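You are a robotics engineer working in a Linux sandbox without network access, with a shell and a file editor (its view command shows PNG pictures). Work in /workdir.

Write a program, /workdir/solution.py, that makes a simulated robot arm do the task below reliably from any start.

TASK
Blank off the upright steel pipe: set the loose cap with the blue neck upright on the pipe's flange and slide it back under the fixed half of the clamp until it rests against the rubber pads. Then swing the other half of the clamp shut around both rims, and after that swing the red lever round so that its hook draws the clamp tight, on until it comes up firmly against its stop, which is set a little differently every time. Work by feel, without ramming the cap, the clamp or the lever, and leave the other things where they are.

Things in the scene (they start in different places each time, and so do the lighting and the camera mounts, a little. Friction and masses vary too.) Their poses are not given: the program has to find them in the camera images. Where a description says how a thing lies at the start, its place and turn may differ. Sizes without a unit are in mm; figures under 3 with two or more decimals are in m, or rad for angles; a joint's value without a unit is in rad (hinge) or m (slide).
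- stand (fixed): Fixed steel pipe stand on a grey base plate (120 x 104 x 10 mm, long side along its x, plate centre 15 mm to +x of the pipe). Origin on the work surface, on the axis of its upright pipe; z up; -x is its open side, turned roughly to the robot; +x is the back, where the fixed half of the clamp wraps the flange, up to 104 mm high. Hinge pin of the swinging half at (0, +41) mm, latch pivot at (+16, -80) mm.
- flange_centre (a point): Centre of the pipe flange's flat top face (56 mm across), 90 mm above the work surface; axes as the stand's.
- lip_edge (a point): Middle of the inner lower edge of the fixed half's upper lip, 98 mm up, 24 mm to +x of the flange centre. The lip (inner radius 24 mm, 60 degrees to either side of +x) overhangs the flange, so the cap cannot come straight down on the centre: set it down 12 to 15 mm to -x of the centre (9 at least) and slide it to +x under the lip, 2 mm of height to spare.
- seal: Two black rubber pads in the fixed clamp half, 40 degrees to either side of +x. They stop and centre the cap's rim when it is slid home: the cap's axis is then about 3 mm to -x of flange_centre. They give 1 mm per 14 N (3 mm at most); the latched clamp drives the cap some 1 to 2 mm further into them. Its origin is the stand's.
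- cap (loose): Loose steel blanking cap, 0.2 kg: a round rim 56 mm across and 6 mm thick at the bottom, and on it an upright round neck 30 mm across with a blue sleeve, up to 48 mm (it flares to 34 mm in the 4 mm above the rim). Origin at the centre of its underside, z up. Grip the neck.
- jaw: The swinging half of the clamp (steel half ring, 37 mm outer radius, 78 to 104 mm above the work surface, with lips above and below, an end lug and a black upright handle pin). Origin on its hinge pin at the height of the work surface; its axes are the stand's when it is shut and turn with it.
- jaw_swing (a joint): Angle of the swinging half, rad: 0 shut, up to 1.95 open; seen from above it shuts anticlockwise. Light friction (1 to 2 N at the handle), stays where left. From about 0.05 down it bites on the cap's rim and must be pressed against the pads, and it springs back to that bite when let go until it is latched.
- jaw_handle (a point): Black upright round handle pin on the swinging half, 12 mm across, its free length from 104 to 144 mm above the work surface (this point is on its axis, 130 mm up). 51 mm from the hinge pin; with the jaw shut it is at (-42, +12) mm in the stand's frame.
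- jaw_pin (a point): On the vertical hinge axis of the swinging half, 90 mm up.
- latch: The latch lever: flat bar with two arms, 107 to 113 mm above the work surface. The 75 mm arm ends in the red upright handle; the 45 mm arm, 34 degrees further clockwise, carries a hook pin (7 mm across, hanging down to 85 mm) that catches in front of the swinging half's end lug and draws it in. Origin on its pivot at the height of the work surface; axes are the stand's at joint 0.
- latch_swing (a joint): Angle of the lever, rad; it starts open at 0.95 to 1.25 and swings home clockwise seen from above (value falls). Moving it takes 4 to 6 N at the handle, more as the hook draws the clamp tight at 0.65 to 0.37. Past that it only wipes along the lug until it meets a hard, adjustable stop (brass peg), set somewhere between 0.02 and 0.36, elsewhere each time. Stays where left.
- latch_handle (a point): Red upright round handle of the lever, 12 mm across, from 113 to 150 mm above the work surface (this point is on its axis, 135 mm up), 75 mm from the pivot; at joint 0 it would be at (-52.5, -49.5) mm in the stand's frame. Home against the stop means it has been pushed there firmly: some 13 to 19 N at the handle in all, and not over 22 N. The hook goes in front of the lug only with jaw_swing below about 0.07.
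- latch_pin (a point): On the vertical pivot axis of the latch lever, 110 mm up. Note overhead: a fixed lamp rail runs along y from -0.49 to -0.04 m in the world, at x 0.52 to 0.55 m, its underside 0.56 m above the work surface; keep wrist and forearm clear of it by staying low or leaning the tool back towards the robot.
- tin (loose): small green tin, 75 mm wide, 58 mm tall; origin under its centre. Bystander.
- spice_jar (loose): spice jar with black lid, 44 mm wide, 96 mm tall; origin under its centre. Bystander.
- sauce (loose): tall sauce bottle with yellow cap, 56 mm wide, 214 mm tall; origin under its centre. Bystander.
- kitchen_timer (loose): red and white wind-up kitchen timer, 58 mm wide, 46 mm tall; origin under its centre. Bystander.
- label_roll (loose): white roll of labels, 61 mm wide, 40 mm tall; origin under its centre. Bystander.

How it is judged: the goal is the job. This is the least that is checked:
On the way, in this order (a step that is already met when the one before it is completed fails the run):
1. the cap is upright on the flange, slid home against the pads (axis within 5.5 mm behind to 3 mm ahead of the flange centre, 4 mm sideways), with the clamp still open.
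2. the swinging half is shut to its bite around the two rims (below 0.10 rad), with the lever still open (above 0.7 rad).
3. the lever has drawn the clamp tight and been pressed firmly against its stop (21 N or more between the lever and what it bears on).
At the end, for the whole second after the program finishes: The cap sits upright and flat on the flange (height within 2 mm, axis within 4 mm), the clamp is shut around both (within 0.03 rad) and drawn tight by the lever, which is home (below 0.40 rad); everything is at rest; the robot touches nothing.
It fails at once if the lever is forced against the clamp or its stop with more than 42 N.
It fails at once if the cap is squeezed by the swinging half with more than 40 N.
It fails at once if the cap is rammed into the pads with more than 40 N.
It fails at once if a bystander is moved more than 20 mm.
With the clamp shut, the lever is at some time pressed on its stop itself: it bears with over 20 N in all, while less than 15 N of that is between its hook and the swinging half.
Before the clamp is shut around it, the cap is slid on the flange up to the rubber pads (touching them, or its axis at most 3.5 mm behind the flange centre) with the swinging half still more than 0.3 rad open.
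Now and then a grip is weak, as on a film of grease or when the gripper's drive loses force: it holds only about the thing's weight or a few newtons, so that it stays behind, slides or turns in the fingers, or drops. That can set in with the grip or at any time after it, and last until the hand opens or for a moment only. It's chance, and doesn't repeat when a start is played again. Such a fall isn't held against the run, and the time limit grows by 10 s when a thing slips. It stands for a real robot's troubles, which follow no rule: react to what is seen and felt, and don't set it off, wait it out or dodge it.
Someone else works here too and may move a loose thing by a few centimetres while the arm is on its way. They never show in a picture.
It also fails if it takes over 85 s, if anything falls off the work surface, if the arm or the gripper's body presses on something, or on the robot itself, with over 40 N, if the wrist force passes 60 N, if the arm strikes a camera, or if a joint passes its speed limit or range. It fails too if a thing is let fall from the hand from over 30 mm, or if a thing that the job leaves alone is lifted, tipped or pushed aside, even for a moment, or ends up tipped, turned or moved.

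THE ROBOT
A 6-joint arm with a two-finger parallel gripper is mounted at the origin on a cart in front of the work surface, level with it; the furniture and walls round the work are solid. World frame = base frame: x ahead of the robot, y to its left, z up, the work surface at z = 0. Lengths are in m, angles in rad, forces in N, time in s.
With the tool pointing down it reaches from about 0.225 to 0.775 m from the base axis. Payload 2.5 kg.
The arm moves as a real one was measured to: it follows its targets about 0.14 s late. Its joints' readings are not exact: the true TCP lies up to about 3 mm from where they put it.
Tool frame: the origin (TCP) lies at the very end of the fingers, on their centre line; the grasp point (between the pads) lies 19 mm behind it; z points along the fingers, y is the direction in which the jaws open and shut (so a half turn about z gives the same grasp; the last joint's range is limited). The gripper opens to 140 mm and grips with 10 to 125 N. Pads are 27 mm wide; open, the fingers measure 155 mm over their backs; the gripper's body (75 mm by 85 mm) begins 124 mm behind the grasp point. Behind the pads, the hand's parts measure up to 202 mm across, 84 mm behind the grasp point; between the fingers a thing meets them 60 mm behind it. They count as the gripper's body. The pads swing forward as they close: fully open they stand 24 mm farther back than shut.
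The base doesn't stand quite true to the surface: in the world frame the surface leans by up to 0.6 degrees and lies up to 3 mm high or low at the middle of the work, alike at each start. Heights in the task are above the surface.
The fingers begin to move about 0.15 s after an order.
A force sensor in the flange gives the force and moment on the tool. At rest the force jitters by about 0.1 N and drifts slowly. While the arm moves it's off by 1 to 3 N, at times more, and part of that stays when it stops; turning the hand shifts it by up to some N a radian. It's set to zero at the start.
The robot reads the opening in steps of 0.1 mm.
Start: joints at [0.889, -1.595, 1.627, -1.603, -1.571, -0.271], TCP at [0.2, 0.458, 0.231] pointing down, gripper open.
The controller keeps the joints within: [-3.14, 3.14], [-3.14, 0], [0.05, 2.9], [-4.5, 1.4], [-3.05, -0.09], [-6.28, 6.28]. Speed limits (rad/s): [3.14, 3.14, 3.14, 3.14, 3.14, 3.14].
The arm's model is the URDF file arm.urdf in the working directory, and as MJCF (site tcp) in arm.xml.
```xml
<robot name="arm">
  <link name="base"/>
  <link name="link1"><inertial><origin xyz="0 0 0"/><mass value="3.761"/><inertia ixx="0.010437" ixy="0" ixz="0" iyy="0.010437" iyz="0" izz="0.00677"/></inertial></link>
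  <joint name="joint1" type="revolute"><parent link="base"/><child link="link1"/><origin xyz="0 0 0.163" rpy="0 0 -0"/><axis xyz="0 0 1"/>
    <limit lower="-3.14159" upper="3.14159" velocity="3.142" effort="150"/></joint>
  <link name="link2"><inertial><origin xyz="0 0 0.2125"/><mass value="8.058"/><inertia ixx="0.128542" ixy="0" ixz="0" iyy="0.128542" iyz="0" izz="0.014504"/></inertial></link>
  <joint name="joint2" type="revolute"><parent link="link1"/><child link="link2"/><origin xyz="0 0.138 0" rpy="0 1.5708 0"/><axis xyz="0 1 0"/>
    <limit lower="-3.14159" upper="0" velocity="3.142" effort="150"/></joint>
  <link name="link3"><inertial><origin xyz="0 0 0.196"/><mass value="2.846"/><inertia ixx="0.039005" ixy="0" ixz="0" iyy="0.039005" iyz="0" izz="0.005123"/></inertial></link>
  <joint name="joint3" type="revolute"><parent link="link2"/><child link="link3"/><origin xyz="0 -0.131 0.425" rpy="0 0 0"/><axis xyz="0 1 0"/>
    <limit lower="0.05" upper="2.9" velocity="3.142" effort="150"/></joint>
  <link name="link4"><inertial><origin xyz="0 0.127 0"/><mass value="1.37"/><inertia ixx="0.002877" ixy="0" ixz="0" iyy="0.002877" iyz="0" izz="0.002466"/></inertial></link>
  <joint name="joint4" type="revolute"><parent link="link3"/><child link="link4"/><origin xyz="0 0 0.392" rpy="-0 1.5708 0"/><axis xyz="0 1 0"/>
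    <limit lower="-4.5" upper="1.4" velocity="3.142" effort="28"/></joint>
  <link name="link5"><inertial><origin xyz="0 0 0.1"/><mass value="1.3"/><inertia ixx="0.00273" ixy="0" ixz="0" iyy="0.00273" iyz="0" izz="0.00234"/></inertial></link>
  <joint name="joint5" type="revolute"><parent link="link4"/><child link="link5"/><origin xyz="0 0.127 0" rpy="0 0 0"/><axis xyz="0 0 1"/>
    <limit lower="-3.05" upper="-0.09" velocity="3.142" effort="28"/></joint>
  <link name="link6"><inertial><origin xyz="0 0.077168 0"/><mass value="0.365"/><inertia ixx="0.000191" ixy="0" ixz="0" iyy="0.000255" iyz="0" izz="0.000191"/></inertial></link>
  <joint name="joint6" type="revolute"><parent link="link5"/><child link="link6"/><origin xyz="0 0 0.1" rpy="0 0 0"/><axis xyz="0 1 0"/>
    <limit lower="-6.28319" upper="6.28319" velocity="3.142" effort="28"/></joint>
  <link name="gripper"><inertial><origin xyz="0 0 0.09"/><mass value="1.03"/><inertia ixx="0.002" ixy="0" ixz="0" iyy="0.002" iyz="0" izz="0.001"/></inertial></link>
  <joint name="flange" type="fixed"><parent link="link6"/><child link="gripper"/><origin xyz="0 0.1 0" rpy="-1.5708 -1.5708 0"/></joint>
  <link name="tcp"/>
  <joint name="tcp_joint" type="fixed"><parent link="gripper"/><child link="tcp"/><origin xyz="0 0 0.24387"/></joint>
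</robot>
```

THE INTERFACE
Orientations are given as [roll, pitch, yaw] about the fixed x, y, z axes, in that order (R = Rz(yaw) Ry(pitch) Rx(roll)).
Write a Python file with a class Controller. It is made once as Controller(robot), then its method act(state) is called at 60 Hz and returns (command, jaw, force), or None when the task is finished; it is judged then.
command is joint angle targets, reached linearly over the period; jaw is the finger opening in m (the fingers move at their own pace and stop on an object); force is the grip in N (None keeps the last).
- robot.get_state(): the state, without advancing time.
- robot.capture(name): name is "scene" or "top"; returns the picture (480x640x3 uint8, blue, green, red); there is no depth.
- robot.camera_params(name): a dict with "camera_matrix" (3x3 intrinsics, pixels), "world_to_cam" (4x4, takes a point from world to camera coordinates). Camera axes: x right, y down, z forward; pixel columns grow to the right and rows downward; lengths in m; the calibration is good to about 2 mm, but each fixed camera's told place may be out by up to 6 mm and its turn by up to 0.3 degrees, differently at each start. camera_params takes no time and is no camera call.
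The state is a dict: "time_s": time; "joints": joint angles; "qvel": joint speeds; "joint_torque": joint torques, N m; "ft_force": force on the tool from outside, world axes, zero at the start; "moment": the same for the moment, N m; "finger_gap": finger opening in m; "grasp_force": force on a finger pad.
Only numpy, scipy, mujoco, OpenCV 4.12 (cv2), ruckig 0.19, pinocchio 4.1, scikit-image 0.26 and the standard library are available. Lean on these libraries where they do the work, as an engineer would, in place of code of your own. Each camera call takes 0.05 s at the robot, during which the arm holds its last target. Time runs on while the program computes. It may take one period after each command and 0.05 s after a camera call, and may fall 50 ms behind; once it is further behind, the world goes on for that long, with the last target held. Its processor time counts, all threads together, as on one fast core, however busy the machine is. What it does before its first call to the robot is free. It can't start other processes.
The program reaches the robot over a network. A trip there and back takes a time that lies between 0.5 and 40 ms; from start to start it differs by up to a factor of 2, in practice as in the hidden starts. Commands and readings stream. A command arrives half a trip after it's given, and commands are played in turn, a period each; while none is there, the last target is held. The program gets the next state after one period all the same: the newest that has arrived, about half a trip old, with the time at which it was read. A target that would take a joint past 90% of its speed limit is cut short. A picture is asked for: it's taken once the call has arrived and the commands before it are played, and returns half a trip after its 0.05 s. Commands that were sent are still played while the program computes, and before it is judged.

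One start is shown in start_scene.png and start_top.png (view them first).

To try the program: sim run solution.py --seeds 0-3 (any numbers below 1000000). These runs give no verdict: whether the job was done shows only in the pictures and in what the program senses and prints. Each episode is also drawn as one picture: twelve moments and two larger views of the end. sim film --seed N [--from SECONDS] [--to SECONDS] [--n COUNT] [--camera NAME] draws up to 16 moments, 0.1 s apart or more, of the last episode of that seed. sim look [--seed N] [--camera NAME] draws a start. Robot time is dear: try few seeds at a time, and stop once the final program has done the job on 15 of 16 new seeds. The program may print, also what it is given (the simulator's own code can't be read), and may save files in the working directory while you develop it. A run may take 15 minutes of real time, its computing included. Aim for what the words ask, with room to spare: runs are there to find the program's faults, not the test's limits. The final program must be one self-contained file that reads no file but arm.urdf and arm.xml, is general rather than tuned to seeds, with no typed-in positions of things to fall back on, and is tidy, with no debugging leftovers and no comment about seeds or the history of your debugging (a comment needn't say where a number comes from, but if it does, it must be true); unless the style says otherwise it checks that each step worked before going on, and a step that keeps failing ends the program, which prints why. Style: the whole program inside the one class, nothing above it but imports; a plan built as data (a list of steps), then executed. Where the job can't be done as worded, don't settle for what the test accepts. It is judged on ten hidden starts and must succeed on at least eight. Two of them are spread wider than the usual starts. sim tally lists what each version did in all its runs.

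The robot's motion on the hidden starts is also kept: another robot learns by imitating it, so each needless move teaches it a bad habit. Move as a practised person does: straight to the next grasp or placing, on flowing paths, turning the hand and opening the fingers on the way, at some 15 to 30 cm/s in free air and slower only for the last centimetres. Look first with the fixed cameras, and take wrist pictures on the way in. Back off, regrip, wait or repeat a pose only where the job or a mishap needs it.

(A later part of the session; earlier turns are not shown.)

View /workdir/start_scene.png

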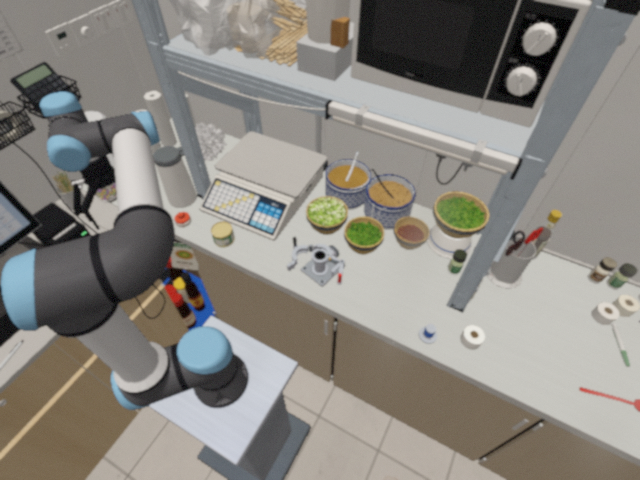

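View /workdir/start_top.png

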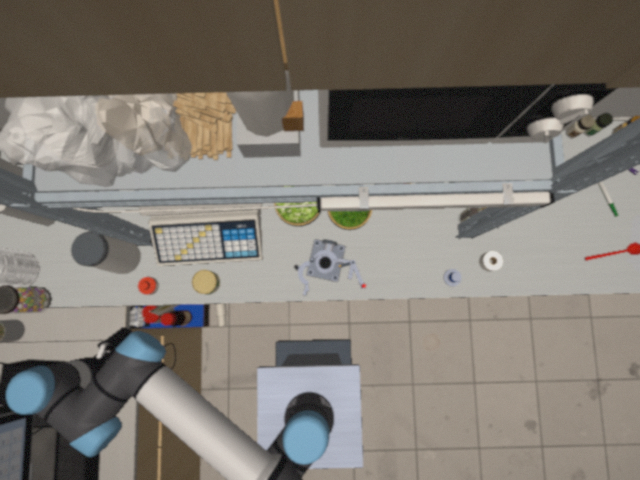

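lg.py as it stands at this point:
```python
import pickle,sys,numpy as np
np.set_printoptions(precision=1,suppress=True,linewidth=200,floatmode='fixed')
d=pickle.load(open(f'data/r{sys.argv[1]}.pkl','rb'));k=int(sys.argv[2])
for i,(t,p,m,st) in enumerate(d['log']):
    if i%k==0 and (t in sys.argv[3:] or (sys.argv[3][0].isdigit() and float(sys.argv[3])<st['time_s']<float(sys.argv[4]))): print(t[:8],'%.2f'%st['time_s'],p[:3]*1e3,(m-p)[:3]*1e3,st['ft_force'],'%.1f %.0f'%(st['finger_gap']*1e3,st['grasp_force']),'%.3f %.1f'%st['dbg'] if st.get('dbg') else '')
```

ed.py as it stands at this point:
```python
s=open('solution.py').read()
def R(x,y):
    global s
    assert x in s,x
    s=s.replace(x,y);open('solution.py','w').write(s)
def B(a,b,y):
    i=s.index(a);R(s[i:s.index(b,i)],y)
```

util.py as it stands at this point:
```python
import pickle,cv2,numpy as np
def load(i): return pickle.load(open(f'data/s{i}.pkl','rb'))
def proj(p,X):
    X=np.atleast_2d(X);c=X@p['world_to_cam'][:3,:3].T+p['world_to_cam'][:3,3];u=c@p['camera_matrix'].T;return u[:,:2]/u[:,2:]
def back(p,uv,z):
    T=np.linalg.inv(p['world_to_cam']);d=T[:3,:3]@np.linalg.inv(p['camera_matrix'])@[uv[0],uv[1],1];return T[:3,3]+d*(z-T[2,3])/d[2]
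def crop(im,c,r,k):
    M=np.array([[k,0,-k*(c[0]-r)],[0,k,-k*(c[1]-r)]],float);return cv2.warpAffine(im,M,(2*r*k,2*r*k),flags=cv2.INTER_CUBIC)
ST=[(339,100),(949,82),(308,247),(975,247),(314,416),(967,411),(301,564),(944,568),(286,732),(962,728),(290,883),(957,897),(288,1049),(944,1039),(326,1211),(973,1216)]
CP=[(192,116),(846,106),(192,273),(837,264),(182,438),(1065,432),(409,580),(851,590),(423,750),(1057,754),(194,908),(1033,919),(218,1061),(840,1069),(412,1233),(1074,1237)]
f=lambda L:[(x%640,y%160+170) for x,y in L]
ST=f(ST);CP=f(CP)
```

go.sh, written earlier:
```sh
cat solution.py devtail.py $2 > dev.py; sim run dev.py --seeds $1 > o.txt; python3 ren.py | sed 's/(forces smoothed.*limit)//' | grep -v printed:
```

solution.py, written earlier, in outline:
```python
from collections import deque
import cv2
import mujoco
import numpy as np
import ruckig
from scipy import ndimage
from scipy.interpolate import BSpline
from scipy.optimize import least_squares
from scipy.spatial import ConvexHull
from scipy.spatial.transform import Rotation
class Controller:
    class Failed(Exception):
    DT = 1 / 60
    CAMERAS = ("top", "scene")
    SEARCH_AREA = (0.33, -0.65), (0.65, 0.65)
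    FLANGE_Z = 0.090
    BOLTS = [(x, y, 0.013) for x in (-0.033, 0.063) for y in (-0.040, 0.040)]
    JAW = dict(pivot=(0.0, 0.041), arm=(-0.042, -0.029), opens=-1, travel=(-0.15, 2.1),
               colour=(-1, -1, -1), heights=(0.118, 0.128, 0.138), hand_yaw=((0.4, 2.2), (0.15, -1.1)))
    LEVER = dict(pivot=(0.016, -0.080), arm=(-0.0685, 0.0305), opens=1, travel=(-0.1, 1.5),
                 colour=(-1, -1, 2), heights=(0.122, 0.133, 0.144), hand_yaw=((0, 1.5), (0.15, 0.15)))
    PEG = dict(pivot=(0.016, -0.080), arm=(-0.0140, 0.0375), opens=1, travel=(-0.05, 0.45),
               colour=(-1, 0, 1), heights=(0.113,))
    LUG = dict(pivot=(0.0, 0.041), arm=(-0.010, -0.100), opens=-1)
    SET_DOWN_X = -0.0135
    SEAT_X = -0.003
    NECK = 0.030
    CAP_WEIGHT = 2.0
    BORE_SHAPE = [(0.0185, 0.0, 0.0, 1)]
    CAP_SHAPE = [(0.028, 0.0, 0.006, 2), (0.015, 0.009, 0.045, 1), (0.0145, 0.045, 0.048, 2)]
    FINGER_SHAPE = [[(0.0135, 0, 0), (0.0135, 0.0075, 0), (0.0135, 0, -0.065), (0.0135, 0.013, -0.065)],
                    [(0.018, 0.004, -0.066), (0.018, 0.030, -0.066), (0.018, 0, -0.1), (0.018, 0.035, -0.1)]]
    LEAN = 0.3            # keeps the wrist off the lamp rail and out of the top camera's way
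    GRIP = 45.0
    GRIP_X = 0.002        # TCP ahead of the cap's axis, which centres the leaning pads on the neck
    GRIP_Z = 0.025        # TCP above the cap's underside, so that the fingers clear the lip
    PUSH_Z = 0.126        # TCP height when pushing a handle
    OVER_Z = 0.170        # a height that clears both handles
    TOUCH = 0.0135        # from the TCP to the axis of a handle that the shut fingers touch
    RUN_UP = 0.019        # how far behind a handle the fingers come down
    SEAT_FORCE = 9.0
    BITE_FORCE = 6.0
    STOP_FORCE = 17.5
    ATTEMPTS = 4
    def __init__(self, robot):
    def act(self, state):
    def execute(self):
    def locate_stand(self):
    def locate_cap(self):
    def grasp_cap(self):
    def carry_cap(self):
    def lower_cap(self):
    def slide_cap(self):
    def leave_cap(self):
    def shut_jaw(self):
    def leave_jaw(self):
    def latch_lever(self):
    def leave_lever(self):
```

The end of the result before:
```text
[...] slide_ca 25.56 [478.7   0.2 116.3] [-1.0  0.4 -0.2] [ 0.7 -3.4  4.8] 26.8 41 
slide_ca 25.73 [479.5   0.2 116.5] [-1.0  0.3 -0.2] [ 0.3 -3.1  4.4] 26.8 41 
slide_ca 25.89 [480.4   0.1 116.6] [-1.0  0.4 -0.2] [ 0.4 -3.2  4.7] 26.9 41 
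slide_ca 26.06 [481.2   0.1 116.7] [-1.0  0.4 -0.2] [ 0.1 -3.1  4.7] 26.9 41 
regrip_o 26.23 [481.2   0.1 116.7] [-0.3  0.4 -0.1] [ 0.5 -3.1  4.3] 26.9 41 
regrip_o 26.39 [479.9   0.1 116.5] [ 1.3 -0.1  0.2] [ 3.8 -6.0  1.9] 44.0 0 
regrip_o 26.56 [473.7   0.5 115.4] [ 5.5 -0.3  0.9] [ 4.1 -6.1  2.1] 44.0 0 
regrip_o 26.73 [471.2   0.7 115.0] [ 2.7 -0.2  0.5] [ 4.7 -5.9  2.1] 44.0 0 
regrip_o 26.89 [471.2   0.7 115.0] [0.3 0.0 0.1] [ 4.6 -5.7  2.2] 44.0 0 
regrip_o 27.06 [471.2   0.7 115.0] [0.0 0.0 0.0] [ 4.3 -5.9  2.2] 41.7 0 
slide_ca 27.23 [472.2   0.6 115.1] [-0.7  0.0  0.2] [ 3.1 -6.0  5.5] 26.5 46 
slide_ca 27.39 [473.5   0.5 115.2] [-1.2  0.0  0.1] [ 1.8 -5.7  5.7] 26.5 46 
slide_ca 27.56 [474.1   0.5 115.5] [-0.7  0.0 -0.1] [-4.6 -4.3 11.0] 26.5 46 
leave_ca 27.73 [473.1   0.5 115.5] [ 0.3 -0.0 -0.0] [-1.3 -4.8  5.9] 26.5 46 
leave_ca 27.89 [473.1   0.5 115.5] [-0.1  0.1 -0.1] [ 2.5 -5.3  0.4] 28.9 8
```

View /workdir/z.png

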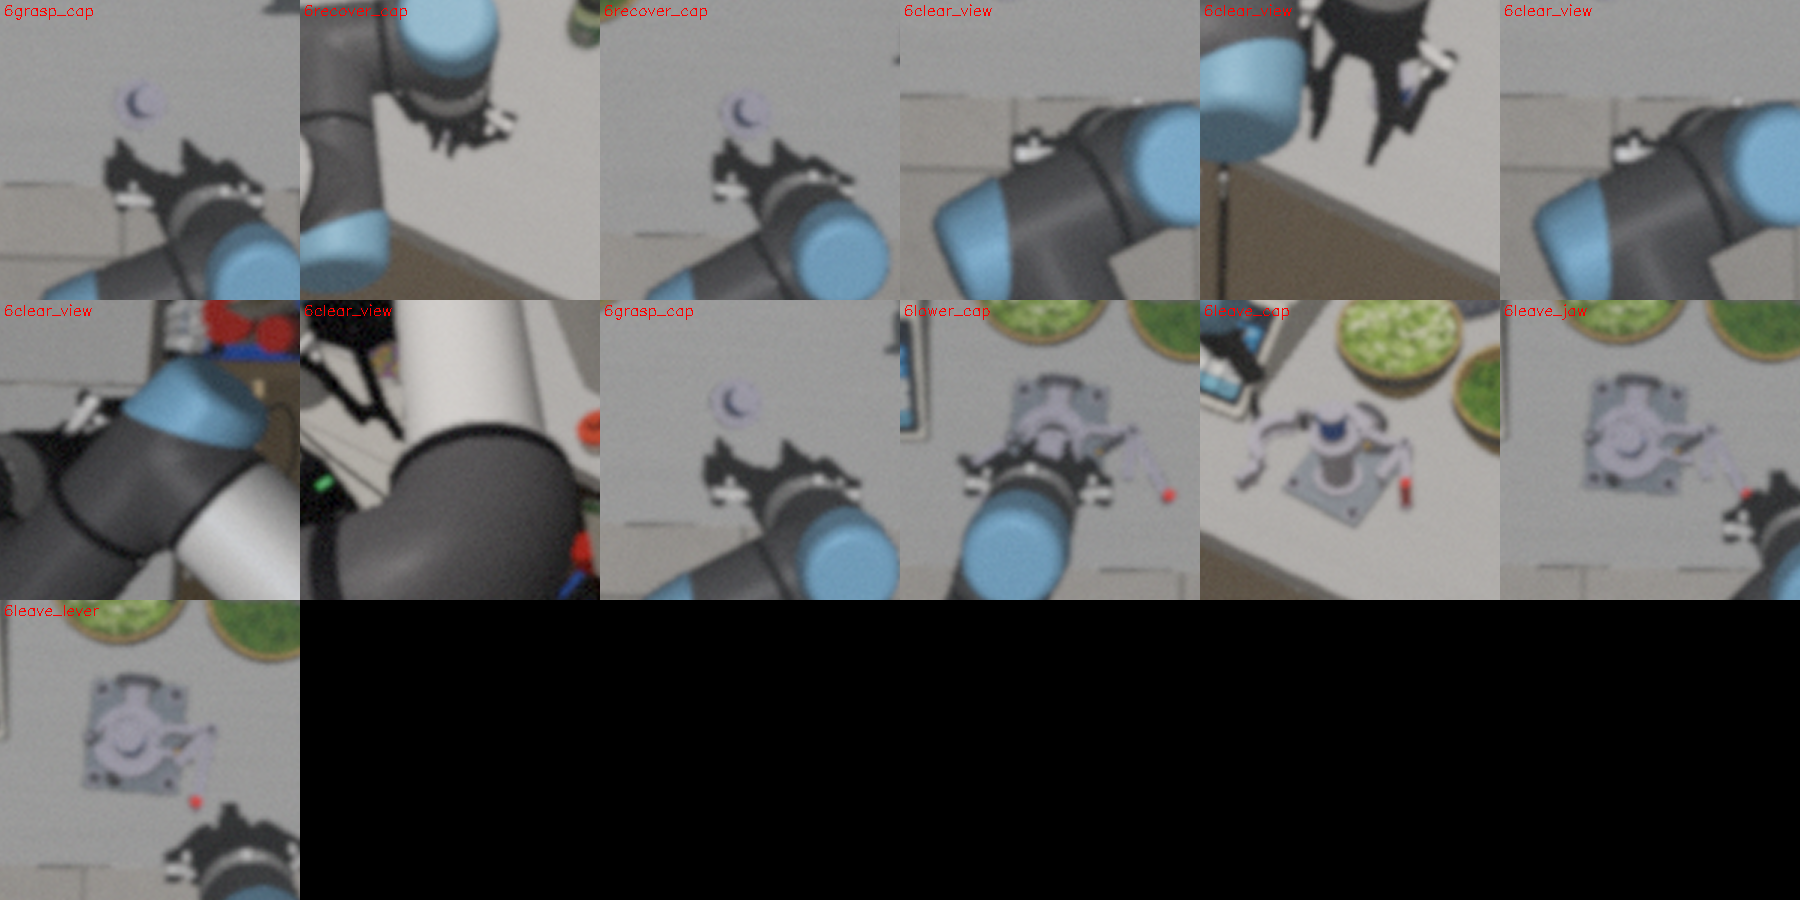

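```bash
cd /workdir; python3 lg.py 2 8 8.8 13.4; python3 - <<'E'
from ed import R,B
R('''        for camera in ("scene", "top"):
            place = self.find_cap(camera, self.picture(camera), *self.SEARCH_AREA, tries=24)
''','''        """Searches the whole work surface from the side, then from above where the cap last was."""
        searches = [("scene", *self.SEARCH_AREA)]
        if self.cap is not None:
            searches.append(("top", np.maximum(self.cap - 0.12, self.SEARCH_AREA[0]), self.cap + 0.12))
        for camera, low, high in searches:
            place = self.find_cap(camera, self.picture(camera), low, high, tries=24)
''')
R('''        yield from self.release()
        return self.locate_cap''','''        self.cap = self.pose[:2]
        yield from self.release()
        return self.locate_cap''')
R('deque(maxlen=30)\n','deque(maxlen=30)\n        self.cap = None\n')
R('low, high, z=0.0, tries=6):','low, high, tries):');R('standing upright at height z within a rectangle','standing upright within a rectangle of the work surface')
R('z + 0.027','0.027');R('sleeve, z))','sleeve, 0))');R('guess, z, 9)','guess, 0, 9)')
E
sh go.sh 100-107; python3 an.py $(seq 100 107)
```

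```text
slide_ca 8.93 [460.8  -9.0 115.5] [-1.4  0.3  0.0] [-4.2 -1.1  1.6] 26.1 46 
slide_ca 9.07 [461.4  -9.1 115.6] [-1.1  0.3  0.0] [-10.0   0.8   7.3] 26.1 46 
regrip_o 9.20 [461.5  -9.1 115.8] [-0.4  0.3 -0.0] [-13.2   2.2   9.5] 26.1 47 
regrip_o 9.33 [461.5  -9.1 115.8] [-0.3  0.3  0.1] [-13.6   1.9   9.1] 26.1 47 
regrip_o 9.47 [462.4  -9.3 115.7] [-0.9  0.2  0.2] [-3.7 -1.7 -0.2] 43.8 0 
regrip_o 9.60 [466.2 -10.1 115.1] [-4.0  0.8  0.6] [-3.8 -2.1 -0.4] 44.0 0 
regrip_o 9.73 [466.7 -10.2 115.0] [-1.7  0.3  0.3] [-3.3 -2.0 -0.2] 44.0 0 
regrip_o 9.87 [466.7 -10.2 115.0] [-0.3  0.1  0.1] [-3.8 -1.2 -0.2] 44.0 0 
regrip_o 10.00 [466.7 -10.2 115.0] [-0.1 -0.0  0.0] [-3.9 -1.4 -0.2] 44.0 0 
slide_ca 10.13 [466.9 -10.3 115.0] [ 0.0 -0.0  0.3] [-3.4 -1.8  2.1] 26.5 46 
slide_ca 10.27 [468.1 -10.5 115.1] [-1.0  0.2  0.2] [-4.4 -1.7  2.7] 26.5 46 
slide_ca 10.40 [469.1 -10.7 115.2] [-1.2  0.3  0.1] [-6.8 -0.6  3.7] 26.5 46 
slide_ca 10.53 [469.8 -10.8 115.3] [-1.0  0.4 -0.0] [-6.9  0.8  3.1] 26.5 46 
slide_ca 10.67 [470.6 -11.0 115.4] [-1.1  0.5 -0.1] [-6.1  1.0  2.0] 26.9 38 
slide_ca 10.80 [471.4 -11.2 115.5] [-1.1  0.5 -0.1] [-6.3  0.8  2.5] 26.9 38 
slide_ca 10.93 [472.2 -11.3 115.6] [-1.1  0.5 -0.1] [-6.3  0.7  2.2] 27.1 38 
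slide_ca 11.07 [472.9 -11.5 115.7] [-1.1  0.5 -0.1] [-6.5  0.6  2.3] 27.1 38 
slide_ca 11.20 [473.7 -11.6 115.7] [-1.1  0.5 -0.1] [-6.2  1.2  2.5] 27.1 38 
slide_ca 11.33 [474.5 -11.8 115.8] [-1.1  0.5 -0.1] [-6.7  1.0  2.1] 27.1 38 
slide_ca 11.47 [475.2 -12.0 115.9] [-1.1  0.5 -0.1] [-6.5  0.9  2.3] 27.1 38 
slide_ca 11.60 [476.0 -12.1 116.0] [-1.1  0.5 -0.1] [-6.7  1.1  2.0] 27.1 38 
regrip_o 11.73 [476.5 -12.2 116.0] [-0.9  0.5 -0.1] [-6.3  1.2  2.1] 27.1 38 
regrip_o 11.87 [476.5 -12.2 116.0] [-0.3  0.4 -0.1] [-5.8  1.2  2.3] 27.1 38 
regrip_o 12.00 [476.0 -12.1 116.0] [ 0.5 -0.1  0.1] [-3.2 -1.6  0.3] 43.6 0 
regrip_o 12.13 [471.3 -11.2 115.5] [ 4.8 -1.0  0.5] [-2.7 -1.4 -0.6] 44.0 0 
regrip_o 12.27 [467.0 -10.3 115.0] [ 5.6 -1.2  0.5] [-2.3 -2.3 -0.1] 44.0 0 
regrip_o 12.40 [466.7 -10.2 115.0] [ 1.8 -0.4  0.2] [-3.1 -1.2  0.3] 44.0 0 
regrip_o 12.53 [466.7 -10.2 115.0] [ 0.3 -0.1  0.0] [-2.8 -1.9 -0.4] 44.0 0 
regrip_o 12.67 [466.7 -10.2 115.0] [ 0.0 -0.0  0.0] [-2.9 -1.9 -0.2] 44.0 0 
slide_ca 12.80 [467.0 -10.3 115.1] [-0.1  0.0  0.3] [-3.6 -1.2  3.1] 26.5 46 
slide_ca 12.93 [468.0 -10.5 115.2] [-0.9  0.2  0.1] [-6.3 -0.9  4.7] 26.5 46 
slide_ca 13.07 [468.5 -10.6 115.4] [-0.8  0.3 -0.0] [-9.3  0.7  6.8] 26.5 46 
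leave_ca 13.20 [467.6 -10.4 115.6] [ 0.6 -0.0 -0.0] [-11.5   1.2   7.8] 26.5 46 
leave_ca 13.33 [467.6 -10.4 115.6] [ 0.1  0.1 -0.1] [-6.8  0.0  2.2] 26.5 46 
seed 100: ran (24.63 s, 0.3 s of it while the program computed)
  peaks : {'wrist_N': 17.75, 'joint_speed': 0.58}
    done: the pipe is capped and the clamp is latched
    J 1.682 | L 1.168 | P 0.126 | scene [ 0.491 -0.477] | top [ 0.484 -0.484] | fing [-2.3  3.2] | fing [2.7 0.9] | 
     seat 1.7 z -1.2 | CAP [-3.2  0.5] 0.80 | press -0.014 | J 0.026 | press 0.087 | L 0.152 | J 0.018 |  
    yaw -0.23 [ 0.466 -0.082] shift [-1.314  4.484] data/e_1799217153806870.pkl
seed 101: ran (21.78 s, 0.1 s of it while the program computed)
  peaks : {'wrist_N': 17.61, 'joint_speed': 0.58}
    done: the pipe is capped and the clamp is latched
    J 1.698 | L 1.160 | P 0.174 | scene [0.417 0.323] | top [0.421 0.318] | fing [ 2.9 -1.5] | fing [ 1.9 -1.7] | 
     seat 1.5 z 1.1 | CAP [-2.5  0.3] 0.74 | press 0.010 | J 0.030 | press 0.099 | L 0.168 | J 0.014 |  
    yaw 0.05 [ 0.494 -0.003] shift [ 3.082 -3.005] data/e_1799217148590420.pkl
seed 102: ran (9.88 s, 0.98 s of it while the program computed)
  peaks : {'wrist_N': 3.76, 'joint_speed': 0.37}; upsets: ['cap was moved 26 mm at 1.3 s']
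    grasp_cap failed at 3.5 s: the cap's neck is not between the fingers
    locate_cap failed at 3.7 s: no upright cap is to be seen on the work surface
    locate_cap failed at 5.6 s: no upright cap is to be seen on the work surface
    locate_cap failed at 7.5 s: no upright cap is to be seen on the work surface
    locate_cap failed at 8.2 s: no upright cap is to be seen on the work surface
    giving up: locate_cap keeps failing
    J 1.546 | L 0.996 | P 0.030 | scene [0.393 0.333] | top None | fing None | scene None | top None | scene None | top None | scene None | top None | scene None | top None |  
    yaw -0.10 [ 0.475 -0.029] shift [0. 0.] data/e_1799217143761712.pkl
seed 103: ran (24.75 s, 0.11 s of it while the program computed)
  peaks : {'wrist_N': 16.13, 'joint_speed': 0.58}; upsets: ['cap was moved 18 mm at 3.5 s']
    done: the pipe is capped and the clamp is latched
    J 1.430 | L 1.008 | P 0.026 | scene [ 0.471 -0.459] | top [ 0.475 -0.46 ] | fing [-0.1 -6.4] | fing [5.7 2.4] | 
     seat 3.7 z -1.3 | CAP [-2.8  0. ] 0.78 | press -0.015 | J 0.034 | press -0.028 | L 0.036 | J -0.002 |  
    yaw 0.18 [ 0.478 -0.034] shift [ 0.642 -4.017] data/e_1799217150618249.pkl
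seed 104: ran (23.44 s, 0.17 s of it while the program computed)
  peaks : {'wrist_N': 17.95, 'joint_speed': 0.57}
    done: the pipe is capped and the clamp is latched
    J 1.506 | L 1.000 | P 0.158 | scene [ 0.406 -0.339] | top [ 0.403 -0.336] | fing [ 4.4 -0.8] | fing [3.2 0.8] | 
     seat 1.5 z 0.2 | CAP [-3.6 -0.5] 0.77 | press 0.013 | J 0.026 | press 0.087 | L 0.156 | J 0.006 |  
    yaw -0.18 [ 0.482 -0.013] shift [ 4.362 -0.786] data/e_1799217169761125.pkl
seed 105: ran (21.63 s, 0.17 s of it while the program computed)
  peaks : {'wrist_N': 17.71, 'joint_speed': 0.56}; upsets: ['cap was moved 29 mm at 1.4 s']
    done: the pipe is capped and the clamp is latched
    J 1.310 | L 1.184 | P 0.130 | scene [0.416 0.359] | top [0.444 0.38 ] | fing [-3. -6.] | fing [ 1.9 -2. ] | 
     seat 1.8 z 0.6 | CAP [-3.6 -0.8] 0.77 | press -0.003 | J 0.022 | press 0.069 | L 0.140 | J 0.002 |  
    yaw -0.00 [0.482 0.03 ] shift [-3.052 -7.957] data/e_1799217177041354.pkl
seed 106: ran (22.8 s, 0.09 s of it while the program computed)
  peaks : {'wrist_N': 17.2, 'joint_speed': 0.56}
    done: the pipe is capped and the clamp is latched
    J 1.186 | L 1.164 | P 0.146 | scene [ 0.405 -0.273] | top [ 0.405 -0.276] | fing [2.3 0.1] | fing [2.5 0.9] | 
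     seat 1.8 z 0.3 | CAP [-2.1 -0.7] 0.77 | press 0.002 | J 0.030 | press 0.083 | L 0.148 | J 0.010 |  
    yaw -0.02 [ 0.469 -0.016] shift [2.355 0.892] data/e_1799217176027439.pkl
seed 107: ran (22.16 s, 0.23 s of it while the program computed)
  peaks : {'wrist_N': 16.78, 'joint_speed': 0.61}
    done: the pipe is capped and the clamp is latched
    J 1.762 | L 1.220 | P 0.022 | scene [0.395 0.288] | top [0.394 0.289] | fing None | fing [7.5 4. ] | 
     seat 2.5 z 1.1 | CAP [-2.6  0.6] 0.82 | press -0.027 | J 0.034 | press -0.003 | L 0.040 | J 0.002 |  
    yaw 0.12 [ 0.456 -0.059] shift [-0.477  4.021] data/e_1799217179374395.pkl
8 run

100 approach 22 carry 33 hop1 14 hop2 4 6 rail 95 q3 2.31 vmax leave_cap 5 bite 7.0 fric 5.8 draw 5.9 stop 17.0 drift -0.4 
101 approach 191 carry 25 hop1 14 hop2 5 7 rail 111 q3 2.28 vmax leave_cap 5 bite 6.6 fric 6.4 draw 5.9 stop 17.0 drift -0.3 
Traceback (most recent call last):
  File "/workdir/an.py", line 20, in <module>
    F=[l[3]['dbg'] for l in d['log'] if l[0]=='latch_lever' and l[3]['dbg']];F=np.array(F);B=max(l[3]['dbg'][1] for l in d['log'] if l[0]=='shut_jaw' and l[3]['dbg'])
                                                                                             ~~~^^^^^^^^^^^^^^^^^^^^^^^^^^^^^^^^^^^^^^^^^^^^^^^^^^^^^^^^^^^^^^^^^^^^^^
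ValueError: max() iterable argument is empty
```

```bash
cd /workdir; python3 - <<'E'
from util import *
d=pickle.load(open('data/r102.pkl','rb'));r=[]
for tag,p,n,im in d['pics'][:12]:
    u=d['P'][n]@np.r_[.39,.333,.02,1];c=crop(im,u[:2]/u[2],36,5);cv2.putText(c,tag+n,(3,15),0,.5,(0,0,255));r.append(c)
cv2.imwrite('z.png',np.vstack([np.hstack(r[i:i+4]) for i in(0,4,8)]))
E
python3 lg.py 102 6 2 3.6
```

View /workdir/z.png

```text
grasp_ca 2.08 [342.7 334.6  70.0] [-5.1  4.4  5.4] [ 0.8  0.4 -0.5] 60.1 0 
grasp_ca 2.18 [342.7 334.6  70.0] [-1.7  1.4  1.6] [0.8 1.2 0.5] 60.1 0 
grasp_ca 2.28 [342.7 334.6  70.0] [-0.5  0.3  0.3] [ 0.1 -0.2 -0.2] 60.1 0 
grasp_ca 2.46 [343.2 334.6  68.5] [-0.6  0.0  1.5] [ 0.2  0.6 -0.1] 60.1 0 
grasp_ca 2.56 [346.4 334.6  61.2] [-3.5  0.1  8.3] [0.2 0.9 0.7] 60.1 0 
grasp_ca 2.66 [353.9 334.6  49.0] [-9.3  0.2 17.0] [0.4 0.4 1.3] 60.1 0 
grasp_ca 2.76 [365.2 334.6  37.7] [-16.0   0.2  19.7] [-0.4 -0.4 -0.4] 60.1 0 
grasp_ca 2.86 [379.0 334.6  29.8] [-21.5   0.2  16.5] [-0.7  0.6  0.2] 60.1 0 
grasp_ca 2.96 [392.1 334.6  26.1] [-23.1   0.1  10.4] [-0.1  0.7  0.2] 60.1 0 
grasp_ca 3.06 [398.7 334.6  25.1] [-16.7   0.1   4.7] [-0.1  0.3  1.5] 60.1 0 
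grasp_ca 3.16 [399.7 334.6  25.0] [-7.2 -0.0  1.5] [1.9 0.5 0.7] 60.1 0 
grasp_ca 3.26 [399.7 334.6  25.0] [-2.1 -0.1  0.4] [ 0.4  0.8 -0.2] 60.1 0 
grasp_ca 3.36 [399.7 334.6  25.0] [-0.5 -0.1  0.1] [0.7 0.7 0.1] 59.1 0 
grasp_ca 3.46 [399.7 334.6  25.0] [-0.2 -0.0 -0.0] [-0.2  3.3  0.2] 35.6 2 
recover_ 3.56 [399.7 334.6  25.0] [0.2 0.1 0.2] [-0.7  0.1  3.2] 20.1 36
```

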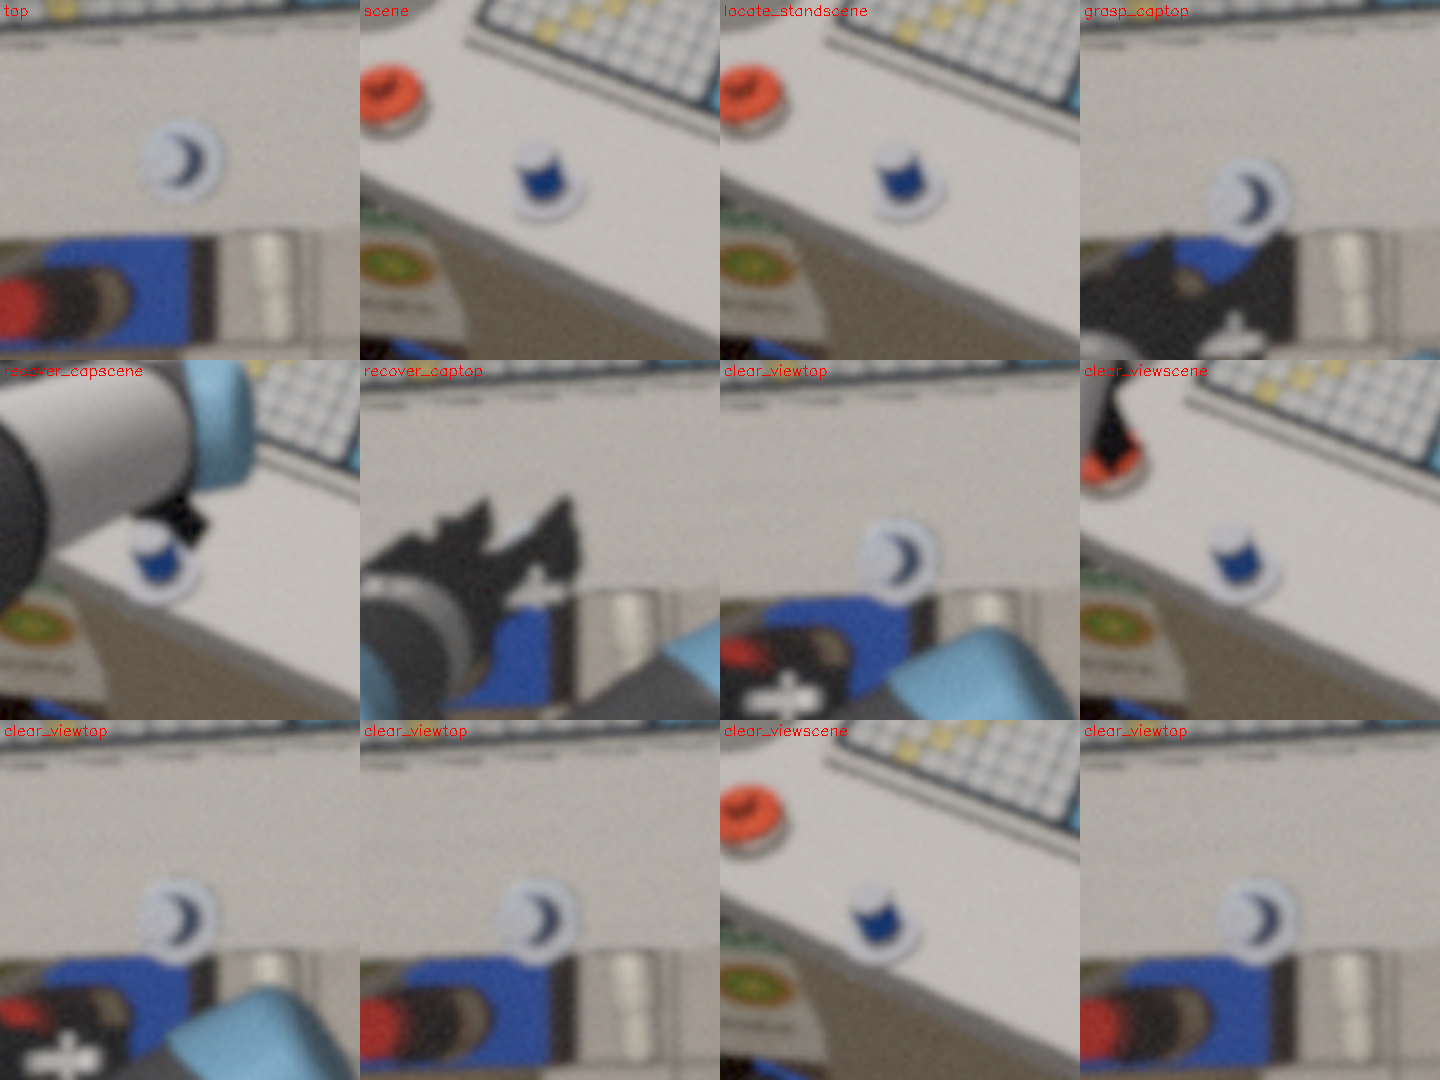

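```bash
cd /workdir; python3 - <<'E'
from ed import R,B
R('xy, z, half):','xy, z, half, background=True):')
R('''        Returns its place, the share''','''        Without the background, only the pixels within its outline count.
        Returns its place, the share''')
B('            cover = cv2.GaussianBlur(cover','    def fit_fingers','''            return cv2.GaussianBlur(cover, (7, 7), 0.85).reshape(-1, 3)

        def compare(place):
            cover = render(place)[used]
            colours = np.linalg.lstsq(cover, seen[used], rcond=None)[0]
            return (seen[used] - cover @ colours).ravel(), colours

        for _ in range(1 if background else 2):
            used = (render(xy)[:, 0] < 0.15) | background
            xy = xy + least_squares(lambda d: compare(xy + d / 500)[0], np.zeros(2), max_nfev=8, ftol=1e-3).x / 500
        error, colours = compare(xy)
        return xy, 1 - error @ error / (((seen[used] - seen[used].mean(0)) ** 2).sum() + 1e-9), colours

''')
R('guess, 0, 9)','guess, 0, 11, False)')
R('(-0.055, 0)','(-0.06, 0)')
R('''        yield from self.release()
        return self.locate_cap''','''        yield from self.release()
        if self.pose[2] < 0.06:
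            above = np.r_[self.pose[:2], 0.08, self.pose[3:]]
            yield from self.move(above, above + np.r_[self.turned((-0.07, 0), self.pose[3]), 0, 0, 0])
            yield from self.hold(0.1)
        return self.locate_cap''')
E
cat > tc.py <<'E'
from util import *
import solution,glob,time
np.set_printoptions(precision=1,suppress=True,linewidth=200)
C=solution.Controller;c=C.__new__(C);f=c.fit_shape
def g(*a):
    r=f(*a);M.append(r);return r
c.fit_shape=g
def t(n,im,lo,hi,k):
    global M;M=[];t0=time.time();p=c.find_cap(n,im.astype(np.float32)/255,lo,hi,k)
    ok=[m for m in M if m[2][1][2]<.4*m[2][2][2] and m[2][1][0]>m[2][1][2]];b=max(ok or M,key=lambda m:m[1]);o=max([m[1] for m in ok if np.linalg.norm(m[0]-b[0])>.004]+[0])
    return '%s %s%s %.2f/%.2f %s %.2fs'%(n,'NONE' if p is None else '',b[0]*1e3,b[1],o,(100*b[2][1]/b[2][2]).round(),time.time()-t0),b[0]
for i in range(16):
    d=load(i);c.projection={n:d[n+'_p']['camera_matrix']@d[n+'_p']['world_to_cam'][:3] for n in c.CAMERAS}
    a,p=t('scene',d['scene'][0],*c.SEARCH_AREA,24);print(i,a,t('top',d['top'][0],p-.12,p+.12,24)[0])
for i in list(range(100,108))+[2,3,8]:
    d=pickle.load(open(f'data/r{i}.pkl','rb'));c.projection=d['P'];a,p=t('scene',d['pics'][2][3],*c.SEARCH_AREA,24);print(i,a,t('top',d['pics'][3][3],p-.07,p+.07,8)[0])
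    if i==102:
        for _,_,n,im in d['pics'][4:12]: print('    ',t(n,im,*(c.SEARCH_AREA if n=='scene' else (np.maximum(p-.12,(.33,-1)),p+.12)),24)[0])
E
OMP_NUM_THREADS=1 python3 tc.py; python3 - <<'E'
from util import *
cv2.imwrite('z.png',np.vstack([cv2.resize(np.hstack([pickle.load(open(f'data/r{i}.pkl','rb'))['pics'][k][3][180:330,110:560] for k in(0,3)]),None,fx=2,fy=2) for i in(100,103,105,107)]))
E
```

View /workdir/z.png

```text
0 scene [401.8 369.4] 0.97/0.50 [37. 18. 13.] 0.26s top [407.2 367.5] 0.96/0.70 [ 4. -5. -8.] 0.28s
1 scene [416.  305.2] 0.97/0.85 [46. 15.  6.] 0.25s top [410.2 310.6] 0.93/0.80 [20.  3. -0.] 0.24s
2 scene [402.2 374.2] 0.96/0.85 [25.  8.  4.] 0.26s top [410.6 370.1] 0.93/0.74 [-2. -7. -9.] 0.27s
3 scene [428.6 354.6] 0.96/0.81 [27.  9.  4.] 0.27s top [429.4 351.5] 0.93/0.68 [ 4. -4. -7.] 0.24s
4 scene [416.  378.6] 0.97/0.48 [32. 18. 13.] 0.25s top [420.4 382.4] 0.95/0.72 [ 9.  2. -1.] 0.25s
5 scene [ 403.4 -387.8] 0.97/0.47 [24.  9.  5.] 0.26s top [ 402.4 -386.7] 0.95/0.00 [7. 4. 3.] 0.22s
6 scene [ 444.4 -339.8] 0.96/0.58 [28. 14. 10.] 0.26s top [ 438.5 -347.1] 0.93/0.00 [18. 10.  5.] 0.22s
7 scene [405.9 269.9] 0.96/0.50 [39. 17. 11.] 0.26s top [405.3 268.2] 0.91/0.42 [15.  3. -0.] 0.23s
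8 scene [ 416.1 -387.6] 0.96/0.25 [24. 16. 14.] 0.27s top [ 410.2 -386. ] 0.94/0.00 [-0. -2. -2.] 0.26s
9 scene [ 399.9 -339.6] 0.97/0.50 [23.  7.  3.] 0.26s top [ 407.5 -342.4] 0.91/0.00 [ 4. -4. -8.] 0.20s
10 scene [430.2 343.3] 0.97/0.52 [58. 28. 21.] 0.31s top [425.  338.8] 0.95/0.38 [31. 13. 11.] 0.24s
11 scene [ 403.1 -273.5] 0.97/0.50 [33.  8.  2.] 0.25s top [ 402.2 -272.8] 0.90/0.00 [21.  5.  0.] 0.24s
12 scene [429.3 264.1] 0.98/0.43 [28. 13.  8.] 0.26s top [432.  272.9] 0.94/0.84 [10. -1. -4.] 0.23s
13 scene [408.  344.7] 0.98/0.63 [32. 10.  4.] 0.25s top [415.8 348.6] 0.96/0.49 [17.  5.  1.] 0.27s
14 scene [ 412.5 -324.8] 0.97/0.57 [54. 27. 19.] 0.35s top [ 411.3 -325.5] 0.92/0.00 [ 4. -5. -8.] 0.27s
15 scene [ 386.4 -399.1] 0.98/0.51 [30. 10.  5.] 0.25s top [ 392.  -394.1] 0.95/0.00 [13.  8.  6.] 0.24s
100 scene [ 490.6 -477.1] 0.97/0.50 [22.  8.  3.] 0.23s top [ 483.8 -484.4] 0.96/0.61 [22. 15. 11.] 0.09s
101 scene [416.8 322.9] 0.96/0.60 [30. 10.  5.] 0.26s top [421.  318.5] 0.95/0.63 [17.  4.  0.] 0.08s
102 scene [392.9 333.4] 0.96/0.64 [30.  8.  2.] 0.25s top [377.5 344.2] 0.88/0.00 [10. -0. -4.] 0.09s
     scene [368.  335.6] 0.95/0.56 [30.  8.  2.] 0.25s
     top NONE[388.6 327. ] 0.55/0.52 [-15. -16. -16.] 0.27s
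     top [377.7 338.7] 0.93/0.53 [ 9. -1. -5.] 0.27s
     scene [368.  335.5] 0.96/0.57 [30.  9.  2.] 0.25s
     top [377.7 338.6] 0.93/0.52 [ 8. -2. -5.] 0.25s
     top [377.7 338.6] 0.93/0.23 [ 9. -1. -4.] 0.25s
     scene [368.  335.4] 0.97/0.55 [30.  8.  2.] 0.27s
     top [377.7 338.7] 0.93/0.26 [ 9. -1. -5.] 0.28s
103 scene [ 471.6 -458.8] 0.97/0.85 [29. 11.  6.] 0.26s top [ 475.6 -459.9] 0.96/0.61 [20.  7.  3.] 0.09s
104 scene [ 406.4 -339. ] 0.97/0.62 [39. 11.  3.] 0.27s top [ 402.7 -336. ] 0.93/0.61 [ 8. -4. -8.] 0.08s
105 scene [415.9 359.7] 0.97/0.51 [36. 17. 13.] 0.25s top [444.4 379.9] 0.95/0.67 [11.  1. -2.] 0.09s
106 scene [ 405.  -272.8] 0.96/0.52 [58. 21.  8.] 0.26s top [ 405.6 -275.7] 0.88/0.53 [32. 15.  7.] 0.08s
107 scene [395.3 288.2] 0.97/0.48 [26. 10.  4.] 0.26s top [393.7 288.8] 0.94/0.40 [ 5. -3. -6.] 0.09s
2 scene [402.2 374.2] 0.96/0.85 [26.  8.  4.] 0.25s top [426.9 361. ] 0.93/0.35 [ -4. -10. -12.] 0.09s
3 scene [428.4 354.3] 0.96/0.81 [26.  9.  4.] 0.26s top [416.8 372.7] 0.94/0.50 [ 3. -6. -9.] 0.09s
8 scene [ 416.1 -387.6] 0.96/0.26 [24. 16. 15.] 0.26s top [ 419.8 -373.3] 0.93/0.59 [4. 2. 3.] 0.08s
```

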